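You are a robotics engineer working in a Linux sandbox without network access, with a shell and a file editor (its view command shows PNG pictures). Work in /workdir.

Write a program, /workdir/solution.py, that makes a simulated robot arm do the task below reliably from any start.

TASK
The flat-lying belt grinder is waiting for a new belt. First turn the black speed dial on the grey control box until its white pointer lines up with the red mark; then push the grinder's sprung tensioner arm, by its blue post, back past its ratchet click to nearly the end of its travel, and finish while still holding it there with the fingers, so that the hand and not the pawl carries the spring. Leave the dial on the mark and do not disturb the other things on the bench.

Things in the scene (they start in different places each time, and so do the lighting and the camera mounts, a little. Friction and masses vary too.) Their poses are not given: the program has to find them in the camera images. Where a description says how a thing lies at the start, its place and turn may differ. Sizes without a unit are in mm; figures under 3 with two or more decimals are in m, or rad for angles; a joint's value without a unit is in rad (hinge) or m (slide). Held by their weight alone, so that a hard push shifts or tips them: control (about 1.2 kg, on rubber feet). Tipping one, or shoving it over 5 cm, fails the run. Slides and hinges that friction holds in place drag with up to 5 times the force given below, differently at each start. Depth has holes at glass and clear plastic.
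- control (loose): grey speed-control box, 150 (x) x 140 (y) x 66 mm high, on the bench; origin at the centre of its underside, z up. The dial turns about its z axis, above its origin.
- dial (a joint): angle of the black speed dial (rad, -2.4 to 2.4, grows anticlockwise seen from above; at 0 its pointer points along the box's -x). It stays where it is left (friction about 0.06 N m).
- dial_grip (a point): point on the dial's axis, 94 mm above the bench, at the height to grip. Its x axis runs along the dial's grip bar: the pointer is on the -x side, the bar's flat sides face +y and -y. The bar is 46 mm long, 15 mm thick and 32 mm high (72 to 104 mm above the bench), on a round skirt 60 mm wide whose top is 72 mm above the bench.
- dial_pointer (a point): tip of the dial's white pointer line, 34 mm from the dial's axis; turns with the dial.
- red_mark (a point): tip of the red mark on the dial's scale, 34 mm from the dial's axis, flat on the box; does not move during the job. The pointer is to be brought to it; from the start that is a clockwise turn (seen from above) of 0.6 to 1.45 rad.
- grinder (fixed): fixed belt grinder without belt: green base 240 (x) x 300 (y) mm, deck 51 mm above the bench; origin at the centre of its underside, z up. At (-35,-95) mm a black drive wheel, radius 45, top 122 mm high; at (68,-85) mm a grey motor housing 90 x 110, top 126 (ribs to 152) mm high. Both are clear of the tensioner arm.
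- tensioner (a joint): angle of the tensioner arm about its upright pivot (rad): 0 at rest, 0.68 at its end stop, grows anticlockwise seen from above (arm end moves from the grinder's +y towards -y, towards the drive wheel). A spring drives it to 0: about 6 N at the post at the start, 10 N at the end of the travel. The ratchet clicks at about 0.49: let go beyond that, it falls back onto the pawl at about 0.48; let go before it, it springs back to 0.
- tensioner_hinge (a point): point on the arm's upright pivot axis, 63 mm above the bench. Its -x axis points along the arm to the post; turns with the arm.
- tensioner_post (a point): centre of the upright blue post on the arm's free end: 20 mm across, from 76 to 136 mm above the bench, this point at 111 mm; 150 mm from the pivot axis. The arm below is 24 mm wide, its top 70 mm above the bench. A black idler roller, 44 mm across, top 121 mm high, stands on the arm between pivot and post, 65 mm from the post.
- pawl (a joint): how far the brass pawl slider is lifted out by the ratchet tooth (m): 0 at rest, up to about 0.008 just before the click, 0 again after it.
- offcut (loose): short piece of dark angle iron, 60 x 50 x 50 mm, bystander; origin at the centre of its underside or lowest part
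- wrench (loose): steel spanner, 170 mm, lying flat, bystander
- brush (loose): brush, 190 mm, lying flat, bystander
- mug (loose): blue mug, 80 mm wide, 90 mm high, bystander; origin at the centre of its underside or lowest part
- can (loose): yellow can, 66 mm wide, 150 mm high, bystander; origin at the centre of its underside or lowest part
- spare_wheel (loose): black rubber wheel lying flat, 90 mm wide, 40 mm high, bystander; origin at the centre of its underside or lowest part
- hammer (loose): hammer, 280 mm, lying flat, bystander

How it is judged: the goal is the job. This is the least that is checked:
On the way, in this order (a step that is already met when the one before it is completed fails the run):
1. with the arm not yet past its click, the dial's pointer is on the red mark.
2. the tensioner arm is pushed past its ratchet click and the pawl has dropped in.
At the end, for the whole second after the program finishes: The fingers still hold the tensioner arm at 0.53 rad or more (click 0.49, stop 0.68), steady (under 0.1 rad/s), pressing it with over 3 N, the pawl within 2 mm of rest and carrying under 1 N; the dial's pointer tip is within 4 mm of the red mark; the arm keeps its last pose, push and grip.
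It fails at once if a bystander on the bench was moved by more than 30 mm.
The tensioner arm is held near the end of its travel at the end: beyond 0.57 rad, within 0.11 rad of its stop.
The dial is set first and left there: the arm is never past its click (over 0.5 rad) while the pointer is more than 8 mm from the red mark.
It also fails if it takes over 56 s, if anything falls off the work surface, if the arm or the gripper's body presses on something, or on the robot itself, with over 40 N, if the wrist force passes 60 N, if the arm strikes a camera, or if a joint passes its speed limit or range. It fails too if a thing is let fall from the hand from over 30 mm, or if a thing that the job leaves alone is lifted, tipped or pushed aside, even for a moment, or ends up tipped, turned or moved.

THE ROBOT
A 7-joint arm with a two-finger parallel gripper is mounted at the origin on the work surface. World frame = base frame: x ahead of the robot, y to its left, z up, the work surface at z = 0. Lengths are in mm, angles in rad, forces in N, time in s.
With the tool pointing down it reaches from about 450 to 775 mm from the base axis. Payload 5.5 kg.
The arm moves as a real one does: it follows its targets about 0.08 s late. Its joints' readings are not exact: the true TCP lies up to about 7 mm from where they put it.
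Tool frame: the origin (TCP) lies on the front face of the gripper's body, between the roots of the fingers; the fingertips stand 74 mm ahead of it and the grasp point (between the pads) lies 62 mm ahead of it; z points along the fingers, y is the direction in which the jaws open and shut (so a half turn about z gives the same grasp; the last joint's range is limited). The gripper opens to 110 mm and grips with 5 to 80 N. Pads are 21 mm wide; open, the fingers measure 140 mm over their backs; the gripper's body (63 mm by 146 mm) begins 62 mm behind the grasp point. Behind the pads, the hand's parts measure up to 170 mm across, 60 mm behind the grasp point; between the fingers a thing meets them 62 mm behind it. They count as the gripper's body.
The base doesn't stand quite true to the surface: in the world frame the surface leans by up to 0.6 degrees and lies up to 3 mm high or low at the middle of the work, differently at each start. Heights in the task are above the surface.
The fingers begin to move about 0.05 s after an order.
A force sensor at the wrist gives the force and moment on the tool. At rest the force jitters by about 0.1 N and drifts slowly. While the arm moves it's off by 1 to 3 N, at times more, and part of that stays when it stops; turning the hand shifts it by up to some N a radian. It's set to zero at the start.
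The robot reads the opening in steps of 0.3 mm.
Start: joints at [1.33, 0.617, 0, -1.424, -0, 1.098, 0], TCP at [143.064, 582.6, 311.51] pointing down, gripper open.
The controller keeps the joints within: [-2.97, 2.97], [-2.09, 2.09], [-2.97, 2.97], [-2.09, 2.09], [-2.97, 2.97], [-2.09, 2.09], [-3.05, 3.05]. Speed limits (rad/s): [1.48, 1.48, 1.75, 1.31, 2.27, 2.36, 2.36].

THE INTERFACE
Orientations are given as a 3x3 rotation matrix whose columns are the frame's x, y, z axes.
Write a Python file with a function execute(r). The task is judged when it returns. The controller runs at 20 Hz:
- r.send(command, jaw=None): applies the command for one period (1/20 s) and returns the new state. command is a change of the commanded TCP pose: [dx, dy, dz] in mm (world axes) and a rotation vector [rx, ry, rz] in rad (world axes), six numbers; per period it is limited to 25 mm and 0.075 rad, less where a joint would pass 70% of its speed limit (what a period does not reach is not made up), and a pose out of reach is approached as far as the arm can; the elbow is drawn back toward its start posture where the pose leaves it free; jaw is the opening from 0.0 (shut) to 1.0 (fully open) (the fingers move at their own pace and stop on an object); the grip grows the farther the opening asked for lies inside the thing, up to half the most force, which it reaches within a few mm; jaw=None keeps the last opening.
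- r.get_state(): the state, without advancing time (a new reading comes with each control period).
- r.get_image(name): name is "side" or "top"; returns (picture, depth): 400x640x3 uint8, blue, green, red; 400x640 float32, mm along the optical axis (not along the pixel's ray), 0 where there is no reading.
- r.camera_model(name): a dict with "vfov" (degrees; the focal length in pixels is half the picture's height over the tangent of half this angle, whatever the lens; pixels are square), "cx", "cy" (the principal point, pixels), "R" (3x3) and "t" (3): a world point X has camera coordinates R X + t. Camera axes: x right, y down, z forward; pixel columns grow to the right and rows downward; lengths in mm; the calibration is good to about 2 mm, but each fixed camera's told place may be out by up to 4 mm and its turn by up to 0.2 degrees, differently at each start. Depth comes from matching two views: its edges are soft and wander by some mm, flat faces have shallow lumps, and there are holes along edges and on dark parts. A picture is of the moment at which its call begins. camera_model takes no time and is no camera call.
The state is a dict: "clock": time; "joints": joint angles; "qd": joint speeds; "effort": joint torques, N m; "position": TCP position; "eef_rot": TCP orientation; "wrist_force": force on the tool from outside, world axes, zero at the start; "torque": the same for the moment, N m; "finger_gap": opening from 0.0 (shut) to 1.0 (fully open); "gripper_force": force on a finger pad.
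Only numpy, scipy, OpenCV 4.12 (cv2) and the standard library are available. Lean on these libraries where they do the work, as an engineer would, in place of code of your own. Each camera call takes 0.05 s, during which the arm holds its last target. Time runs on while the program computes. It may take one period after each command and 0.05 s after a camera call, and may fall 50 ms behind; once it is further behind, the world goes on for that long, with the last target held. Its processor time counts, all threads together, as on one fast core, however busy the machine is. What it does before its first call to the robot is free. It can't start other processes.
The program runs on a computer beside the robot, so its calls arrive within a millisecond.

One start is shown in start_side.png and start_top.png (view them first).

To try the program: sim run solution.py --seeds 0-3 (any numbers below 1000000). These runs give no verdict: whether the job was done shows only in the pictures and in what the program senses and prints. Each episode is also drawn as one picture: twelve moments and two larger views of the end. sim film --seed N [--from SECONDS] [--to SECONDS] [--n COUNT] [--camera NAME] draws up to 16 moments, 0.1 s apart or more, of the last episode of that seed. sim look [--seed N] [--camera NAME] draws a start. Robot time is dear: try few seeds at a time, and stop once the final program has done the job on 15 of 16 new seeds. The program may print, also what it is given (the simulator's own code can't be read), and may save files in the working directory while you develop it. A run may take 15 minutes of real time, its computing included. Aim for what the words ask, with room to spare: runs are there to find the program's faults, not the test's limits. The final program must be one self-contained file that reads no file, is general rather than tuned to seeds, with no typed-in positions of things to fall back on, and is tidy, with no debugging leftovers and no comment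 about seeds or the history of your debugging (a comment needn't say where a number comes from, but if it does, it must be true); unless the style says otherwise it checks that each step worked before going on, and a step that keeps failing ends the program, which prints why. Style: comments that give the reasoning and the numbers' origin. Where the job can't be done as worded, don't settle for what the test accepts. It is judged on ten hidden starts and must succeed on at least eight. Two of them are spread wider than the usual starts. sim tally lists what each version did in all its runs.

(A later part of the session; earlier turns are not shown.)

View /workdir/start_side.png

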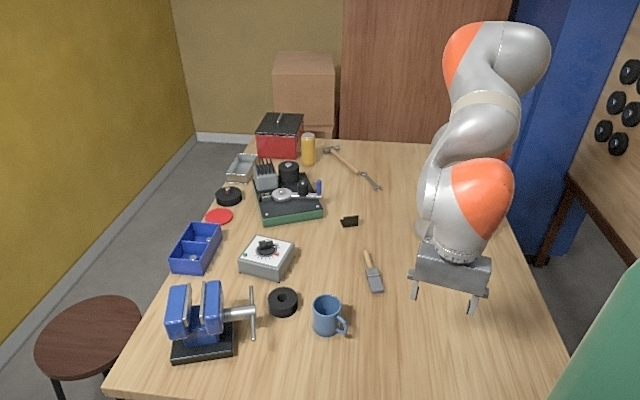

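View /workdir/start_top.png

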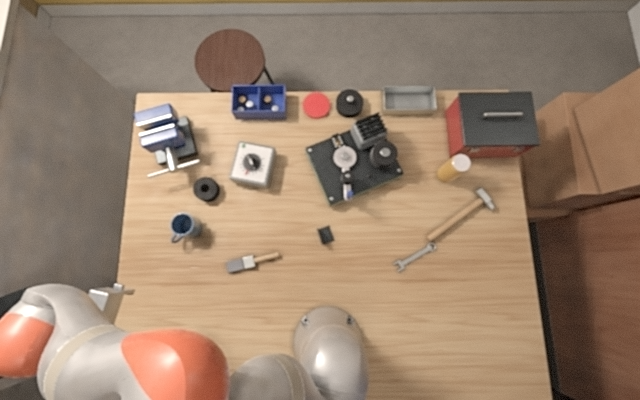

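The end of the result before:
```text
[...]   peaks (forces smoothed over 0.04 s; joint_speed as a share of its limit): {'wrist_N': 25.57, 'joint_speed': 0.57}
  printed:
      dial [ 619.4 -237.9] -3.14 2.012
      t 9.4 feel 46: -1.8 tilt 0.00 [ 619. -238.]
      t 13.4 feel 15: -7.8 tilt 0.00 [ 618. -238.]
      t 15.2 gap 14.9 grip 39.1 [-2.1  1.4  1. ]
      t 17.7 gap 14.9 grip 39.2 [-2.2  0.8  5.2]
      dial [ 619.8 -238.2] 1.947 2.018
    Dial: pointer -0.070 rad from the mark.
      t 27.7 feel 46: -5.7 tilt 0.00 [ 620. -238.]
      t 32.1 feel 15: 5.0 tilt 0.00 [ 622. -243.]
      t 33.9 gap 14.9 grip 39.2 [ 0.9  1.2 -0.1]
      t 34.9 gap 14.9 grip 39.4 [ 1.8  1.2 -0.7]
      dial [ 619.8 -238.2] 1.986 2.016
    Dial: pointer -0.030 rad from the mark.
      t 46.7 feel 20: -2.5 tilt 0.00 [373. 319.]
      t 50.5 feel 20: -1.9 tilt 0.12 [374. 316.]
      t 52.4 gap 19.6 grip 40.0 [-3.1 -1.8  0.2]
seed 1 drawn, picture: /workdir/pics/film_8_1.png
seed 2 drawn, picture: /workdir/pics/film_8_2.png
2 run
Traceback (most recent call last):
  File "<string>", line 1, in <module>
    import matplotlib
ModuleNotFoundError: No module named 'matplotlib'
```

```bash
cd /workdir; cat > lg.py <<'E'
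import pickle,sys,numpy as np
np.set_printoptions(suppress=True,linewidth=200)
D=pickle.load(open('data/r%s.pkl'%sys.argv[1],'rb'));a,b,k=map(float,sys.argv[2:5])
for c,j,s in [x for x in D['log'] if a<=x[2]['clock']<=b][::int(k)]:
    R=s['eef_rot'];print('%.2f'%s['clock'],(s['position']+62*R[:,2]).round(1),'yaw %.3f'%np.arctan2(R[1,0],R[0,0]),j and round(j*110,1),'gap %.1f gf %.1f'%(s['finger_gap']*110,s['gripper_force']),s['wrist_force'].round(1),s['torque'].round(2))
E
python3 lg.py 52359 6 17 2; python3 lg.py 52359 24 33 3
cat > o2.py <<'E'
import pickle,sys,numpy as np,cv2,solution as S
class R:
    def __init__(s,D,i): s.D=D;s.i=i-1
    def camera_model(s,n): return s.D[n+'_m']
    def get_image(s,n): s.i+=1; return s.D['im'][s.i]
T=[]
for t in sys.argv[1:]:
  D=pickle.load(open('data/r%s.pkl'%t,'rb'))
  for i in range(0,len(D['im']),6):
    v=S.TopView(R(D,i)); d=S.find_dial(v)
    def tile(c,Rr,h,segs):
        g=np.dstack(np.meshgrid(np.linspace(-Rr,Rr,400),np.linspace(-Rr,Rr,400)))+c
        im=v.read(v.colour,g,h).astype('u1')
        for p,q in segs: cv2.line(im,*[tuple(np.int32(np.round(((x-c)/Rr+1)*199.5))) for x in (p,q)],(0,255,0),1)
        return im
    sg=[(d.centre,d.centre+55*S.unit(x)) for x in (d.pointer,d.mark)]
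    T.append(np.vstack([tile(d.centre,60,69,[]),tile(d.centre,60,69,sg),tile(d.centre,60,104,sg)]))
cv2.imwrite('o.png',np.hstack(T))
E
python3 o2.py 52359
```

View /workdir/o.png

View /workdir/pics/film_8_2.png

```text
6.03 [528.3 303.9  96.8] yaw 1.883 None gap 78.0 gf 0.0 [-8.3  6.3  0.1] [0.03 0.04 0.14]
6.12 [528.3 303.8  96.8] yaw 1.883 None gap 78.0 gf 0.0 [-8.3  6.4  0.2] [0.04 0.04 0.13]
6.22 [528.3 303.8  96.8] yaw 1.883 78.0 gap 78.0 gf 0.0 [-8.3  6.4  0.3] [0.04 0.05 0.14]
6.33 [528.3 303.8  96.8] yaw 1.883 76.6 gap 77.5 gf 0.0 [-8.4  6.4  0.2] [0.03 0.04 0.14]
6.42 [528.3 303.8  96.8] yaw 1.883 75.2 gap 76.2 gf 0.0 [-8.3  6.4  0.4] [0.03 0.04 0.14]
6.53 [528.3 303.8  96.8] yaw 1.883 73.8 gap 74.9 gf 0.0 [-8.3  6.3  0.3] [0.03 0.04 0.13]
6.62 [528.3 303.9  96.8] yaw 1.883 72.4 gap 73.5 gf 0.0 [-8.3  6.5  0.3] [0.03 0.04 0.13]
6.72 [528.3 303.8  96.8] yaw 1.883 71.0 gap 72.0 gf 0.0 [-8.3  6.3  0.3] [0.03 0.05 0.13]
6.83 [528.3 303.9  96.8] yaw 1.883 69.6 gap 70.7 gf 0.0 [-8.4  6.4  0.3] [0.03 0.04 0.14]
6.92 [528.3 303.8  96.8] yaw 1.883 68.2 gap 69.4 gf 0.0 [-8.3  6.5  0.3] [0.03 0.04 0.13]
7.03 [528.3 303.8  96.8] yaw 1.883 66.8 gap 67.8 gf 0.0 [-8.4  6.4  0.3] [0.04 0.04 0.13]
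7.12 [528.3 303.8  96.8] yaw 1.883 65.4 gap 66.5 gf 0.0 [-8.3  6.4  0.4] [0.03 0.04 0.13]
7.22 [528.3 303.9  96.8] yaw 1.883 64.0 gap 65.2 gf 0.0 [-8.3  6.3  0.3] [0.03 0.04 0.14]
7.33 [528.3 303.8  96.8] yaw 1.883 62.6 gap 63.6 gf 0.0 [-8.3  6.4  0.3] [0.03 0.04 0.14]
7.42 [528.3 303.8  96.8] yaw 1.883 61.2 gap 62.3 gf 0.0 [-8.4  6.3  0.3] [0.03 0.04 0.13]
7.53 [528.3 303.8  96.8] yaw 1.883 59.8 gap 60.8 gf 0.0 [-8.4  6.4  0.3] [0.03 0.04 0.14]
7.62 [528.3 303.9  96.8] yaw 1.883 58.4 gap 59.5 gf 0.0 [-8.3  6.5  0.3] [0.03 0.04 0.14]
7.72 [528.3 303.9  96.8] yaw 1.883 57.0 gap 58.2 gf 0.0 [-8.3  6.4  0.3] [0.03 0.04 0.13]
7.83 [528.3 303.9  96.8] yaw 1.883 55.6 gap 56.6 gf 0.0 [-8.3  6.5  0.3] [0.03 0.04 0.14]
7.92 [528.6 303.9  96.8] yaw 1.883 78.0 gap 55.3 gf 2.3 [-3.9  7.5 -1.4] [ 0.29 -0.74  0.17]
8.03 [528.3 303.9  96.8] yaw 1.883 78.0 gap 73.3 gf 0.0 [-8.1  6.2  0.4] [0.03 0.05 0.14]
8.12 [528.3 303.8  96.8] yaw 1.883 78.0 gap 77.5 gf 0.0 [-7.9  6.1  0.5] [0.03 0.04 0.13]
8.22 [528.3 303.9  96.8] yaw 1.886 None gap 78.0 gf 0.0 [-8.1  6.3  0.3] [0.03 0.05 0.12]
8.32 [528.4 303.9  96.8] yaw 1.907 None gap 78.0 gf 0.0 [-8.3  6.3  0.2] [0.03 0.04 0.12]
8.43 [528.5 303.9  96.8] yaw 1.951 None gap 78.0 gf 0.0 [-8.3  6.1  0.1] [0.03 0.04 0.12]
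8.53 [528.7 304.   96.8] yaw 2.018 None gap 78.0 gf 0.0 [-8.5  5.9 -0.2] [0.03 0.04 0.12]
8.62 [529.  304.1  96.8] yaw 2.107 None gap 78.0 gf 0.0 [-8.3  6.1  0.2] [0.04 0.05 0.11]
8.72 [529.3 304.2  96.7] yaw 2.213 None gap 78.0 gf 0.0 [-8.4  4.6 -0.4] [0.02 0.05 0.1 ]
8.82 [529.7 304.3  96.7] yaw 2.334 None gap 78.0 gf 0.0 [-8.3  3.1  0.1] [0.02 0.05 0.09]
8.93 [530.1 304.4  96.7] yaw 2.466 None gap 78.0 gf 0.0 [-9.   3.6 -0.6] [0.01 0.04 0.07]
9.03 [530.5 304.6  96.7] yaw 2.604 None gap 78.0 gf 0.0 [-8.3  1.8 -0.5] [0.01 0.04 0.07]
9.12 [530.9 304.7  96.7] yaw 2.744 None gap 78.0 gf 0.0 [-8.2  2.1  0.7] [0.01 0.04 0.06]
9.22 [531.4 304.8  96.7] yaw 2.882 None gap 78.0 gf 0.0 [-6.5  1.6  0.3] [-0.    0.04  0.04]
9.32 [531.8 304.9  96.7] yaw 3.013 None gap 78.0 gf 0.0 [-7.3  0.9  0.3] [-0.    0.04  0.03]
9.43 [532.1 305.1  96.8] yaw 3.133 None gap 78.0 gf 0.0 [-6.6  0.5 -0.1] [-0.01  0.03  0.03]
9.53 [532.5 305.2  96.8] yaw -3.045 None gap 78.0 gf 0.0 [-6.6  0.4 -0.2] [-0.    0.04  0.02]
9.62 [532.7 305.3  96.8] yaw -2.959 None gap 78.0 gf 0.0 [-5.7 -0.6  0.7] [-0.    0.04  0.03]
9.72 [532.9 305.3  96.8] yaw -2.893 None gap 78.0 gf 0.0 [-5.2 -0.6  0.1] [-0.01  0.03  0.01]
9.82 [533.  305.4  96.8] yaw -2.851 None gap 78.0 gf 0.0 [-5.1 -0.3  0.3] [0.   0.03 0.01]
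9.93 [533.1 305.4  96.8] yaw -2.833 None gap 78.0 gf 0.0 [-5.5 -0.5 -0.2] [-0.01  0.03  0.01]
10.03 [533.1 305.4  96.8] yaw -2.830 None gap 78.0 gf 0.0 [-5.4 -0.7 -0.3] [-0.01  0.02  0.01]
10.12 [533.1 305.4  96.8] yaw -2.829 None gap 78.0 gf 0.0 [-5.3 -0.6 -0.1] [-0.01  0.03  0.01]
10.22 [533.1 305.4  96.8] yaw -2.829 47.0 gap 68.9 gf 0.0 [-5.2 -0.7 -0.2] [-0.01  0.02  0.01]
10.32 [533.1 305.4  96.8] yaw -2.829 47.0 gap 49.8 gf 0.0 [-5.2 -0.7 -0.1] [-0.01  0.02  0.01]
10.43 [533.1 305.4  96.8] yaw -2.829 None gap 47.5 gf 0.0 [-5.2 -0.7 -0.1] [-0.01  0.02  0.01]
10.53 [533.1 305.4  96.8] yaw -2.829 None gap 46.9 gf 0.0 [-5.3 -0.7 -0.2] [-0.01  0.02  0.  ]
10.62 [533.1 305.4  96.8] yaw -2.829 47.0 gap 46.9 gf 0.0 [-5.1 -0.7 -0.2] [-0.01  0.02  0.01]
10.72 [533.1 305.4  96.8] yaw -2.829 45.6 gap 46.4 gf 0.0 [-5.2 -0.7 -0.3] [-0.01  0.02  0.01]
10.82 [533.1 305.4  96.8] yaw -2.829 44.2 gap 45.4 gf 0.0 [-5.2 -0.6 -0.2] [-0.01  0.02  0.01]
10.93 [533.1 305.4  96.8] yaw -2.829 42.8 gap 43.8 gf 0.0 [-5.1 -0.7 -0.2] [-0.01  0.02  0.  ]
11.03 [533.1 305.4  96.8] yaw -2.829 41.4 gap 42.5 gf 0.0 [-5.  -0.6 -0.1] [-0.01  0.03  0.01]
11.12 [533.1 305.4  96.8] yaw -2.829 40.0 gap 40.9 gf 0.0 [-5.  -0.6 -0.2] [-0.01  0.02  0.01]
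11.22 [533.1 305.4  96.8] yaw -2.829 38.6 gap 39.6 gf 0.0 [-5.1 -0.7 -0.2] [-0.01  0.02  0.01]
11.32 [533.1 305.4  96.8] yaw -2.829 37.2 gap 38.3 gf 0.0 [-5.  -0.7 -0.2] [-0.01  0.03  0.01]
11.43 [533.1 305.4  96.8] yaw -2.829 35.8 gap 36.8 gf 0.0 [-4.9 -0.6 -0.2] [-0.    0.02  0.01]
11.53 [533.2 305.3  96.8] yaw -2.829 34.4 gap 35.5 gf 1.6 [-3.8 -4.   0.2] [-0.62 -0.19  0.04]
11.62 [533.2 305.2  96.8] yaw -2.830 47.0 gap 41.5 gf 0.0 [-5.2 -0.6 -0.3] [-0.    0.02  0.01]
11.72 [533.1 305.4  96.8] yaw -2.829 47.0 gap 46.4 gf 0.0 [-5.1 -0.7 -0.2] [-0.01  0.02  0.01]
11.82 [533.3 304.9  96.8] yaw -2.829 None gap 46.9 gf 0.0 [-5.4  0.2 -0. ] [0.05 0.04 0.02]
11.93 [534.4 301.5  96.8] yaw -2.829 None gap 46.9 gf 0.0 [-4.8 -0.3  0.3] [0.01 0.03 0.01]
12.03 [535.8 297.2  96.8] yaw -2.829 None gap 46.9 gf 0.0 [-4.1 -1.8  0. ] [-0.07  0.    0.01]
12.12 [536.3 295.7  96.8] yaw -2.829 None gap 46.9 gf 0.0 [-4.7 -1.  -0. ] [-0.03  0.02  0.01]
12.22 [536.3 295.6  96.8] yaw -2.829 None gap 46.9 gf 0.0 [-4.9 -0.7  0.2] [-0.01  0.02  0.02]
12.32 [536.3 295.6  96.8] yaw -2.829 None gap 46.9 gf 0.0 [-4.9 -0.6  0.2] [-0.01  0.03  0.01]
12.43 [536.3 295.7  96.8] yaw -2.829 21.0 gap 46.9 gf 0.0 [-5.  -0.6  0.2] [-0.01  0.02  0.01]
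12.53 [536.3 295.7  96.8] yaw -2.829 21.0 gap 27.1 gf 0.0 [-5.  -0.6  0.2] [-0.02  0.03  0.01]
12.62 [536.3 295.7  96.8] yaw -2.829 21.0 gap 21.6 gf 0.0 [-5.  -0.5  0.3] [-0.01  0.03  0.  ]
12.72 [536.3 295.7  96.8] yaw -2.829 19.0 gap 20.3 gf 0.0 [-5.  -0.6  0.2] [-0.01  0.03  0.  ]
12.82 [536.3 295.7  96.8] yaw -2.829 17.0 gap 18.5 gf 0.0 [-5.  -0.5  0.3] [-0.01  0.03  0.01]
12.93 [536.3 295.7  96.8] yaw -2.829 15.0 gap 16.4 gf 0.0 [-5.  -0.6  0.3] [-0.01  0.03  0.01]
13.03 [536.3 295.6  96.8] yaw -2.829 13.0 gap 14.9 gf 31.6 [-4.9 -1.3  0.7] [-0.17 -0.02  0.22]
13.12 [536.3 295.6  96.8] yaw -2.829 11.0 gap 14.9 gf 39.7 [-4.8 -1.4  0.8] [-0.2  -0.02  0.2 ]
13.22 [536.3 295.6  96.8] yaw -2.829 9.0 gap 14.9 gf 39.7 [-4.9 -1.4  0.8] [-0.2  -0.01  0.2 ]
13.32 [536.3 295.6  96.8] yaw -2.829 7.0 gap 14.9 gf 39.7 [-4.9 -1.3  0.9] [-0.19 -0.    0.2 ]
13.43 [536.3 295.6  96.8] yaw -2.829 None gap 14.9 gf 39.7 [-4.9 -1.3  1. ] [-0.18  0.01  0.21]
13.53 [536.3 295.6  96.8] yaw -2.829 None gap 14.9 gf 39.7 [-5.  -1.3  1.1] [-0.18  0.01  0.2 ]
13.62 [536.3 295.6  96.8] yaw -2.831 None gap 14.9 gf 39.8 [-5.  -1.2  1.3] [-0.15  0.02  0.22]
13.72 [536.3 295.6  96.8] yaw -2.843 None gap 14.9 gf 39.8 [-5.3 -0.8  1.1] [-0.12  0.04  0.22]
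13.82 [536.3 295.7  96.8] yaw -2.868 None gap 14.9 gf 39.8 [-4.9 -0.5  1. ] [-0.09  0.07  0.22]
13.93 [536.3 295.7  96.8] yaw -2.906 None gap 14.9 gf 39.8 [-6.  -0.   1.9] [-0.04  0.1   0.23]
14.03 [536.3 295.7  96.8] yaw -2.956 None gap 14.9 gf 39.8 [-6.5 -0.   2.5] [0.01 0.15 0.23]
14.12 [536.3 295.7  96.9] yaw -3.015 None gap 14.9 gf 39.8 [-6.8  0.7  3.4] [0.08 0.2  0.23]
14.22 [536.3 295.8  96.9] yaw -3.082 None gap 14.9 gf 39.8 [-7.5  1.2  5.2] [0.14 0.24 0.24]
14.32 [536.2 295.8  96.9] yaw 3.130 None gap 14.9 gf 39.8 [-8.5  1.8  5.2] [0.17 0.34 0.25]
14.43 [536.2 295.9  96.9] yaw 3.056 None gap 14.9 gf 39.8 [-8.   2.   5.1] [0.18 0.3  0.25]
14.53 [536.2 295.9  97. ] yaw 2.984 None gap 14.9 gf 39.8 [-8.4  2.7  5.6] [0.17 0.22 0.25]
14.62 [536.2 296.   97. ] yaw 2.915 None gap 14.9 gf 39.8 [-7.5  2.7  6.1] [0.1  0.12 0.26]
14.72 [536.2 296.   97. ] yaw 2.852 None gap 14.9 gf 39.8 [-7.6  2.1  6.3] [0.05 0.04 0.26]
14.82 [536.1 296.1  97. ] yaw 2.798 None gap 14.9 gf 39.8 [-7.3  2.4  6.5] [0.04 0.01 0.26]
14.93 [536.1 296.1  97. ] yaw 2.755 None gap 14.9 gf 39.8 [-7.8  2.5  6.5] [ 0.01 -0.03  0.26]
15.03 [536.1 296.1  97. ] yaw 2.724 None gap 14.9 gf 39.8 [-7.1  1.6  6.4] [-0.06 -0.09  0.27]
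15.12 [536.2 296.1  97. ] yaw 2.706 None gap 14.9 gf 39.8 [-7.1  1.4  6.5] [-0.16 -0.15  0.28]
15.22 [536.2 296.1  97. ] yaw 2.701 None gap 14.9 gf 39.8 [-6.6  1.9  5.8] [-0.11 -0.23  0.26]
15.32 [536.2 296.1  97. ] yaw 2.701 None gap 14.9 gf 39.8 [-6.5  1.9  5.5] [-0.1  -0.25  0.28]
15.43 [536.2 296.1  97. ] yaw 2.701 None gap 14.9 gf 39.8 [-6.4  1.9  5.4] [-0.11 -0.26  0.28]
15.53 [536.  296.1  96.9] yaw 2.701 34.9 gap 23.7 gf 0.0 [-8.1  2.  -0.2] [0.   0.05 0.06]
15.62 [535.9 296.   96.8] yaw 2.701 34.9 gap 33.4 gf 0.0 [-7.9  1.9 -0.3] [0.01 0.04 0.06]
15.72 [535.8 296.   96.9] yaw 2.701 None gap 34.7 gf 0.0 [-8.1  1.9 -0.9] [-0.    0.04  0.07]
15.82 [535.7 296.   99.9] yaw 2.701 None gap 34.9 gf 0.0 [-8.1  2.3 -2.5] [0.   0.04 0.06]
15.93 [535.7 296.  109.8] yaw 2.701 None gap 34.9 gf 0.0 [-7.6  2.4 -1.4] [0.01 0.05 0.06]
16.02 [535.8 296.  126.2] yaw 2.701 None gap 34.9 gf 0.0 [-8.4  2.2 -1.2] [0.01 0.05 0.06]
16.12 [535.9 296.  147.1] yaw 2.701 None gap 34.9 gf 0.0 [-8.5  1.5 -1.5] [-0.    0.04  0.06]
16.23 [535.9 296.1 170. ] yaw 2.701 None gap 34.9 gf 0.0 [-8.5  2.5 -0.2] [0.01 0.04 0.06]
16.32 [536.  296.1 192.1] yaw 2.701 None gap 34.9 gf 0.0 [-7.5  2.9  1. ] [0.01 0.04 0.06]
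16.43 [536.  296.1 210.7] yaw 2.701 None gap 34.9 gf 0.0 [-7.4  1.9  1.7] [0.01 0.04 0.06]
16.52 [536.  296.1 223.6] yaw 2.701 None gap 34.9 gf 0.0 [-8.2  2.2  1.4] [0.01 0.05 0.06]
16.62 [536.  296.1 229.3] yaw 2.701 None gap 34.9 gf 0.0 [-7.9  2.3  1.7] [0.01 0.04 0.06]
16.73 [535.9 296.1 230. ] yaw 2.701 None gap 34.9 gf 0.0 [-8.2  2.3  0.4] [0.01 0.05 0.06]
16.82 [535.9 296.  230. ] yaw 2.701 None gap 34.9 gf 0.0 [-8.2  2.1  0.1] [0.   0.04 0.06]
16.93 [536.1 295.1 230. ] yaw 2.699 None gap 34.9 gf 0.0 [-8.2  3.9  0.3] [0.12 0.07 0.07]
24.00 [528.3 303.8  96.8] yaw -2.073 None gap 78.0 gf 0.0 [-0.8 -0.3  0.1] [-0.01  0.01 -0.  ]
24.15 [528.3 303.8  96.8] yaw -2.073 None gap 78.0 gf 0.0 [-0.8 -0.5 -0. ] [-0.01  0.   -0.  ]
24.30 [528.3 303.8  96.8] yaw -2.073 76.6 gap 77.5 gf 0.0 [-0.8 -0.5  0.1] [-0.01 -0.   -0.  ]
24.45 [528.3 303.8  96.8] yaw -2.073 74.5 gap 75.6 gf 0.0 [-0.9 -0.5  0.1] [-0.01  0.01 -0.01]
24.60 [528.3 303.8  96.8] yaw -2.073 72.4 gap 73.5 gf 0.0 [-0.9 -0.4 -0. ] [-0.01  0.   -0.  ]
24.75 [528.3 303.8  96.8] yaw -2.073 70.3 gap 71.5 gf 0.0 [-0.8 -0.4 -0.1] [-0.01  0.   -0.  ]
24.90 [528.3 303.8  96.8] yaw -2.073 68.2 gap 69.4 gf 0.0 [-0.9 -0.4 -0. ] [-0.01 -0.   -0.  ]
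25.05 [528.4 303.8  96.8] yaw -2.073 78.0 gap 73.8 gf 0.0 [-1.  -0.4 -0. ] [-0.01  0.01 -0.  ]
25.20 [528.3 303.8  96.8] yaw -2.073 None gap 77.7 gf 0.0 [-0.8 -0.4  0.1] [-0.01  0.01 -0.01]
25.35 [528.4 303.8  96.8] yaw -2.050 None gap 78.0 gf 0.0 [-1.  -0.2 -0.1] [-0.01  0.   -0.01]
25.50 [528.9 303.5  96.8] yaw -1.979 None gap 78.0 gf 0.0 [-0.7 -0.3 -0.6] [-0.01  0.   -0.01]
25.65 [529.6 303.1  96.8] yaw -1.861 None gap 78.0 gf 0.0 [-0.4  0.2 -0.2] [ 0.    0.01 -0.01]
25.80 [530.6 302.6  96.8] yaw -1.703 None gap 78.0 gf 0.0 [-0.1  0.7 -0.3] [-0.   -0.   -0.01]
25.95 [531.8 301.9  96.8] yaw -1.518 None gap 78.0 gf 0.0 [1.7 1.6 0.7] [-0.    0.    0.02]
26.10 [533.  301.2  96.8] yaw -1.316 None gap 78.0 gf 0.0 [ 3.   2.6 -0. ] [ 0.02 -0.01  0.02]
26.25 [534.3 300.5  96.7] yaw -1.113 None gap 78.0 gf 0.0 [ 3.1  2.7 -0.4] [ 0.01 -0.01  0.05]
26.40 [535.5 299.9  96.8] yaw -0.921 None gap 78.0 gf 0.0 [ 1.7  3.8 -0.7] [ 0.02 -0.    0.06]
26.55 [536.6 299.3  96.8] yaw -0.755 None gap 78.0 gf 0.0 [ 1.7  4.7 -0.4] [ 0.02 -0.01  0.08]
26.70 [537.4 298.8  96.8] yaw -0.625 None gap 78.0 gf 0.0 [1.3 5.9 0.1] [ 0.01 -0.02  0.09]
26.85 [537.9 298.6  96.8] yaw -0.540 None gap 78.0 gf 0.0 [1.3 6.2 0.2] [ 0.02 -0.02  0.1 ]
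27.00 [538.2 298.4  96.8] yaw -0.505 None gap 78.0 gf 0.0 [ 1.8  6.5 -0.1] [ 0.03 -0.01  0.1 ]
27.15 [538.2 298.4  96.8] yaw -0.502 None gap 78.0 gf 0.0 [ 1.9  6.3 -0.2] [ 0.02 -0.    0.1 ]
27.30 [538.2 298.4  96.8] yaw -0.502 47.0 gap 68.9 gf 0.0 [ 1.9  6.4 -0.3] [ 0.02 -0.01  0.09]
27.45 [538.2 298.4  96.8] yaw -0.502 47.0 gap 48.0 gf 0.0 [ 1.9  6.5 -0.4] [ 0.03 -0.    0.09]
27.60 [538.2 298.4  96.8] yaw -0.502 None gap 46.9 gf 0.0 [ 1.9  6.4 -0.2] [ 0.03 -0.    0.09]
27.75 [538.2 298.4  96.8] yaw -0.502 46.3 gap 46.9 gf 0.0 [ 1.8  6.4 -0.2] [ 0.03 -0.01  0.1 ]
27.90 [538.2 298.4  96.8] yaw -0.502 44.2 gap 45.4 gf 0.0 [ 1.9  6.4 -0.3] [ 0.03 -0.    0.09]
28.05 [538.2 298.4  96.8] yaw -0.502 42.1 gap 43.3 gf 0.0 [ 2.   6.5 -0.2] [ 0.03 -0.    0.1 ]
28.20 [538.2 298.4  96.8] yaw -0.502 40.0 gap 40.9 gf 0.0 [ 1.9  6.5 -0.2] [ 0.03 -0.    0.1 ]
28.35 [538.2 298.4  96.8] yaw -0.502 37.9 gap 38.9 gf 0.0 [ 2.   6.4 -0.2] [ 0.02 -0.    0.1 ]
28.50 [538.2 298.4  96.8] yaw -0.502 35.8 gap 36.8 gf 0.0 [ 2.   6.4 -0.1] [ 0.03 -0.01  0.1 ]
28.65 [538.2 298.4  96.8] yaw -0.502 33.7 gap 34.7 gf 0.0 [ 1.9  6.3 -0.3] [ 0.03 -0.01  0.1 ]
28.80 [538.2 298.4  96.8] yaw -0.502 31.6 gap 32.6 gf 0.0 [ 1.9  6.4 -0.2] [ 0.03 -0.01  0.1 ]
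28.95 [538.2 298.4  96.8] yaw -0.502 29.5 gap 30.5 gf 0.0 [ 2.   6.4 -0.3] [ 0.03 -0.    0.1 ]
29.10 [538.2 298.4  96.8] yaw -0.502 27.4 gap 28.4 gf 0.0 [ 2.   6.5 -0.4] [ 0.03 -0.01  0.1 ]
29.25 [538.2 298.4  96.8] yaw -0.502 25.3 gap 26.3 gf 0.0 [ 2.   6.5 -0.3] [ 0.03 -0.01  0.1 ]
29.40 [538.2 298.4  96.8] yaw -0.502 23.2 gap 24.3 gf 0.0 [ 2.   6.5 -0.3] [ 0.02 -0.01  0.1 ]
29.55 [538.1 298.3  96.7] yaw -0.502 21.1 gap 22.2 gf 1.6 [0.5 3.6 1.2] [-0.54  0.34  0.14]
29.70 [538.2 298.4  96.8] yaw -0.502 47.0 gap 41.2 gf 0.0 [ 2.2  6.5 -0.1] [ 0.04 -0.01  0.09]
29.85 [538.2 298.4  96.8] yaw -0.502 None gap 46.7 gf 0.0 [ 2.2  6.5 -0.1] [ 0.04 -0.02  0.1 ]
30.00 [537.5 297.1  96.8] yaw -0.502 None gap 46.9 gf 0.0 [ 2.3  6.6 -0.1] [ 0.03 -0.01  0.1 ]
30.15 [536.6 295.4  96.8] yaw -0.502 None gap 46.9 gf 0.0 [1.4 6.2 0.3] [ 0.01 -0.01  0.1 ]
30.30 [536.5 295.2  96.8] yaw -0.502 None gap 46.9 gf 0.0 [1.8 6.6 0.1] [ 0.02 -0.01  0.1 ]
30.45 [536.5 295.3  96.8] yaw -0.502 None gap 46.9 gf 0.0 [1.9 6.7 0.1] [ 0.04 -0.01  0.1 ]
30.60 [536.5 295.3  96.8] yaw -0.502 21.0 gap 27.1 gf 0.0 [1.9 6.7 0.1] [ 0.03 -0.    0.1 ]
30.75 [536.5 295.3  96.8] yaw -0.502 20.0 gap 21.1 gf 0.0 [1.8 6.7 0.1] [ 0.03 -0.01  0.1 ]
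30.90 [536.5 295.2  96.8] yaw -0.502 17.0 gap 18.5 gf 0.0 [1.8 6.7 0.1] [ 0.02 -0.01  0.1 ]
31.05 [536.6 295.5  96.8] yaw -0.502 14.0 gap 15.6 gf 19.1 [ 3.7  9.2 -1.6] [ 0.5  -0.32  0.31]
31.20 [536.6 295.5  96.8] yaw -0.502 11.0 gap 15.4 gf 38.4 [ 3.6  9.3 -1. ] [ 0.51 -0.29  0.29]
31.35 [536.6 295.5  96.8] yaw -0.502 8.0 gap 15.4 gf 38.4 [ 3.5  9.4 -1. ] [ 0.52 -0.27  0.3 ]
31.50 [536.6 295.5  96.8] yaw -0.502 None gap 15.4 gf 38.4 [ 3.4  9.3 -0.8] [ 0.52 -0.26  0.3 ]
31.65 [536.6 295.5  96.8] yaw -0.502 None gap 15.4 gf 38.4 [ 3.3  9.4 -0.7] [ 0.53 -0.25  0.29]
31.80 [536.6 295.5  96.8] yaw -0.494 None gap 15.1 gf 38.6 [ 3.6  9.  -0.8] [ 0.38 -0.5   0.28]
31.95 [536.7 295.4  96.8] yaw -0.474 None gap 14.9 gf 39.2 [ 6.1  8.4 -1.7] [ 0.2  -0.77  0.19]
32.10 [536.8 295.3  96.8] yaw -0.453 None gap 14.9 gf 39.6 [ 5.1  7.8 -1.4] [ 0.12 -0.58 -0.12]
32.25 [536.8 295.4  96.8] yaw -0.442 None gap 14.9 gf 39.6 [ 4.4  7.7 -0.8] [ 0.15 -0.47 -0.12]
32.40 [536.8 295.4  96.8] yaw -0.441 None gap 14.9 gf 39.6 [ 4.6  7.8 -0.8] [ 0.17 -0.49 -0.11]
32.55 [536.8 295.4  96.8] yaw -0.441 34.9 gap 14.9 gf 39.6 [ 4.6  8.  -0.7] [ 0.2  -0.52 -0.12]
32.70 [536.6 295.3  96.8] yaw -0.440 34.9 gap 33.4 gf 0.0 [1.5 6.6 0.3] [ 0.03 -0.01  0.1 ]
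32.85 [536.5 295.3  97.6] yaw -0.440 None gap 34.7 gf 0.0 [ 1.7  6.5 -1.1] [ 0.03 -0.01  0.1 ]
33.00 [536.4 295.2 109.8] yaw -0.440 None gap 34.9 gf 0.0 [ 0.5  7.3 -0.9] [ 0.03 -0.    0.1 ]
```

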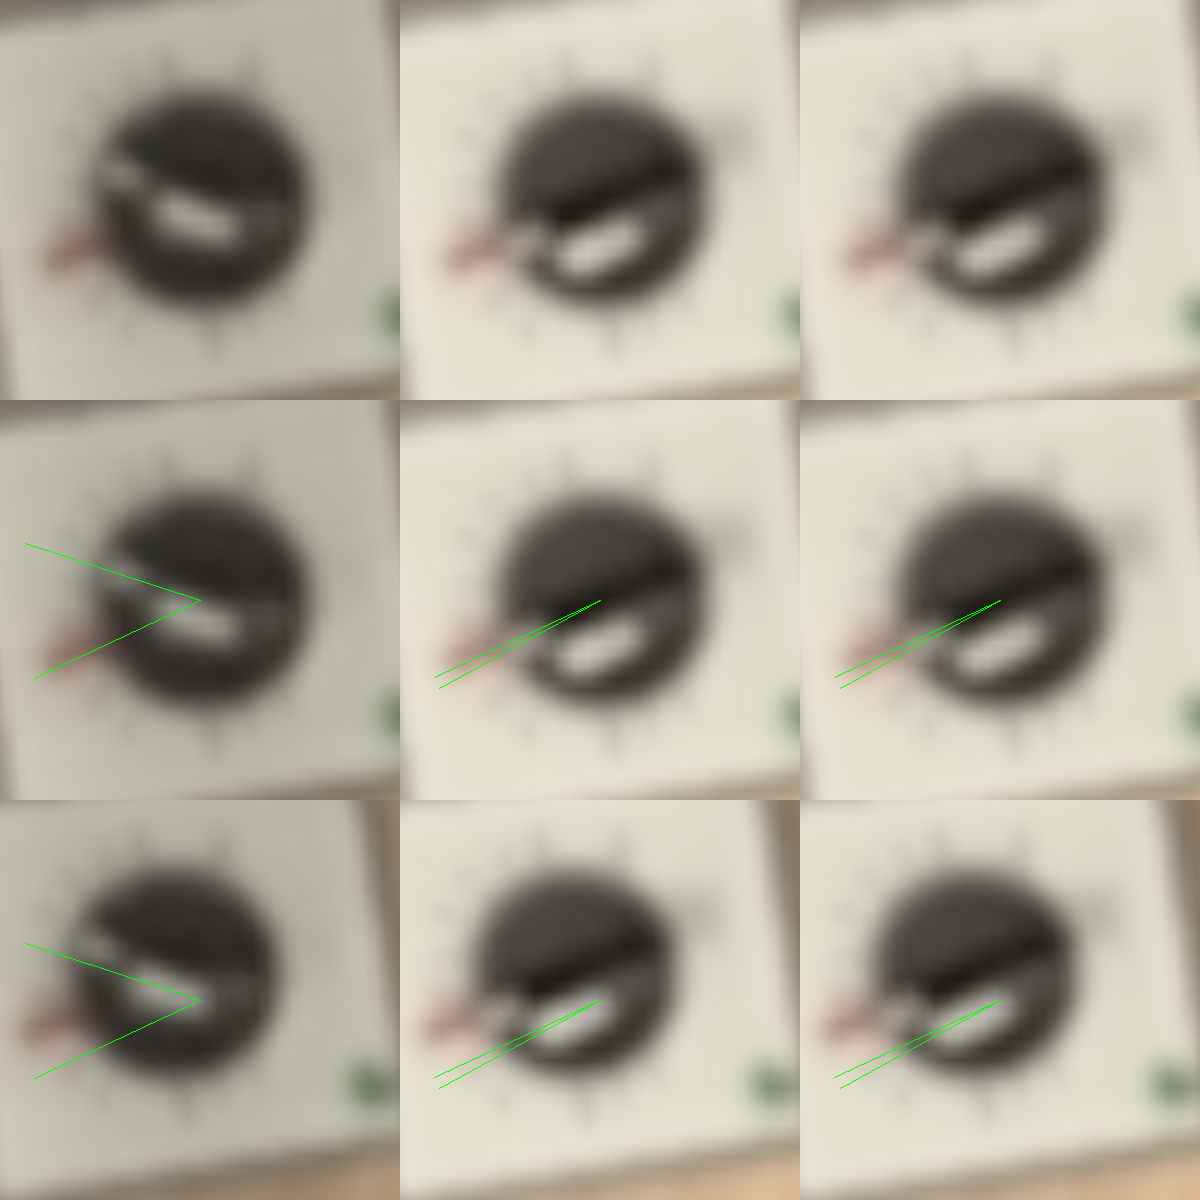

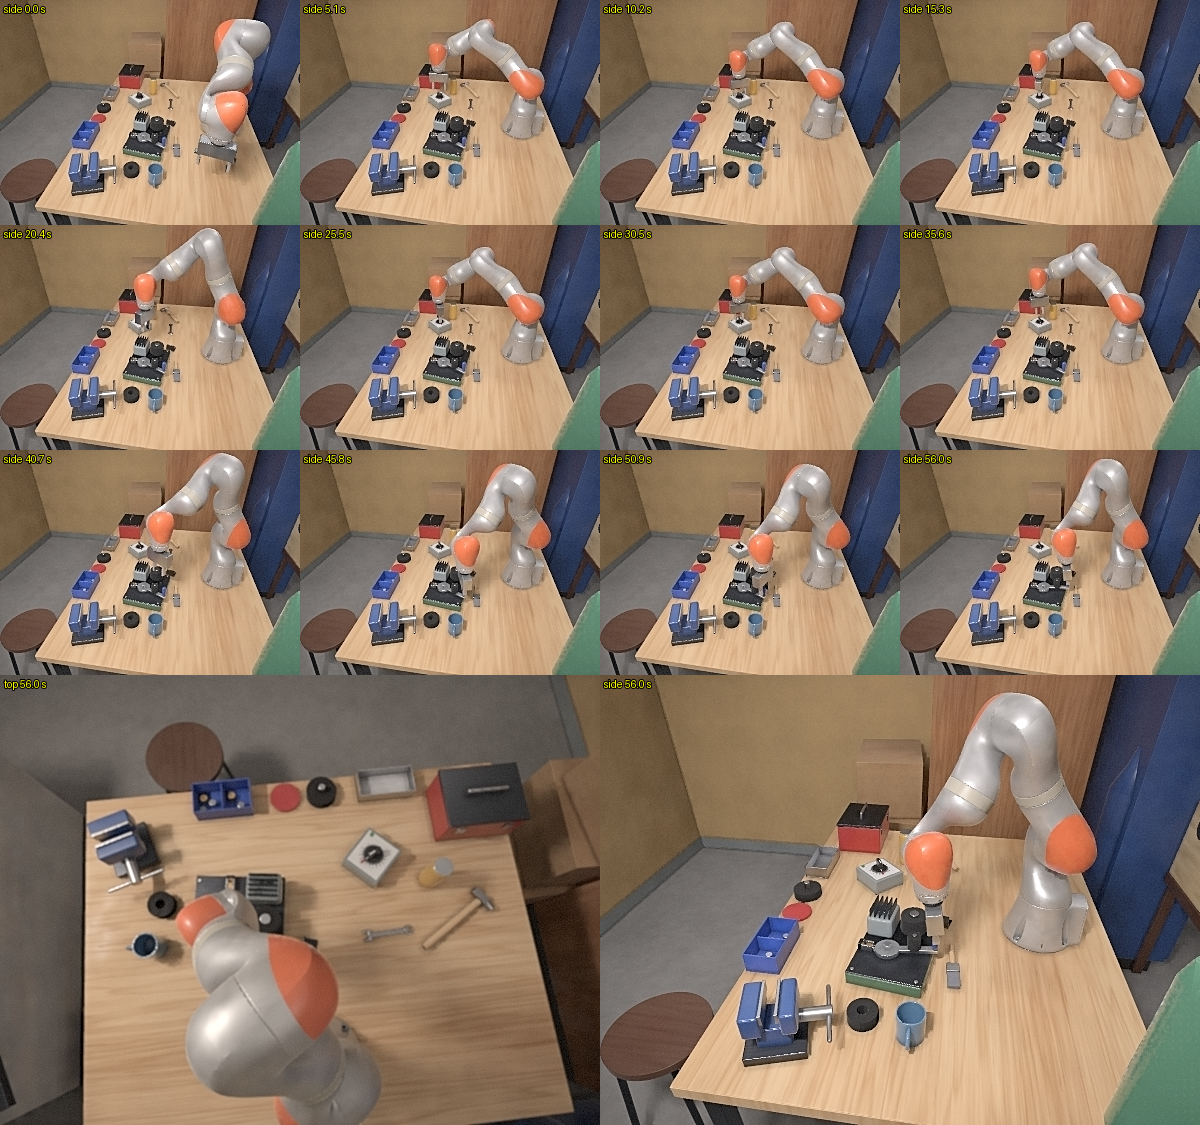

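```bash
cd /workdir; cat > pe.py <<'E'
import pickle,sys,glob,numpy as np,cv2,solution as S
np.set_printoptions(suppress=True,linewidth=200)
class R:
    def __init__(s,m,im): s.m=m;s.im=iter(im)
    def camera_model(s,n): return s.m
    def get_image(s,n): return next(s.im)
for f in sorted(glob.glob('data/[rs]*.pkl')):
  D=pickle.load(open(f,'rb')); im=D.get('im') or D['top']
  for i in range(0,len(im),6):
    if len(sys.argv)>1 and i==0: continue
    v=S.TopView(R(D['top_m'],im[i:i+6])); d=S.find_dial(v); ref=d.mark if i else d.pointer
    a=np.arange(-.6,.6,.005)
    def est(rs,h,w=.6):
        g=v.read(v.grey,S.polar_grid(d.centre,ref+a,rs),h).mean(1); g=np.where(abs(a)<w,g-g.min(),0); g=np.maximum(g-.7*g.max(),0); return g@a/g.sum()
    g=np.dstack(np.meshgrid(np.arange(-4,23,.5),np.arange(-6,6.1,.5)));xy=d.centre+g[...,:1]*S.unit(ref)+g[...,1:]*S.unit(ref+np.pi/2)
    w=v.read(v.grey,xy,106);w=np.maximum(w-w.min()-.55*np.ptp(w),0).ravel()
    e=np.linalg.eigh(np.cov(g.reshape(-1,2).T,aweights=w))[1][:,-1]
    print(f[5:11],i,np.round([est(np.arange(24,28),72,.28),est(np.arange(8,20),104),est(np.arange(8,20),107),np.arctan(e[1]/e[0])],3))
E
python3 pe.py
```

```text
r52359 0 [ 0.014 -0.04  -0.006  0.021]
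r52359 6 [-0.042 -0.106 -0.033  0.039]
r52359 12 [-0.043 -0.121 -0.048  0.02 ]
s0.pkl 0 [ 0.001 -0.012 -0.07   0.007]
s1.pkl 0 [ 0.014 -0.04  -0.006  0.021]
s2.pkl 0 [-0.005  0.009 -0.041 -0.071]
s3.pkl 0 [ 0.004 -0.016 -0.036  0.014]
s4.pkl 0 [-0.013  0.018 -0.062 -0.082]
s5.pkl 0 [-0.01   0.014 -0.046 -0.066]
```

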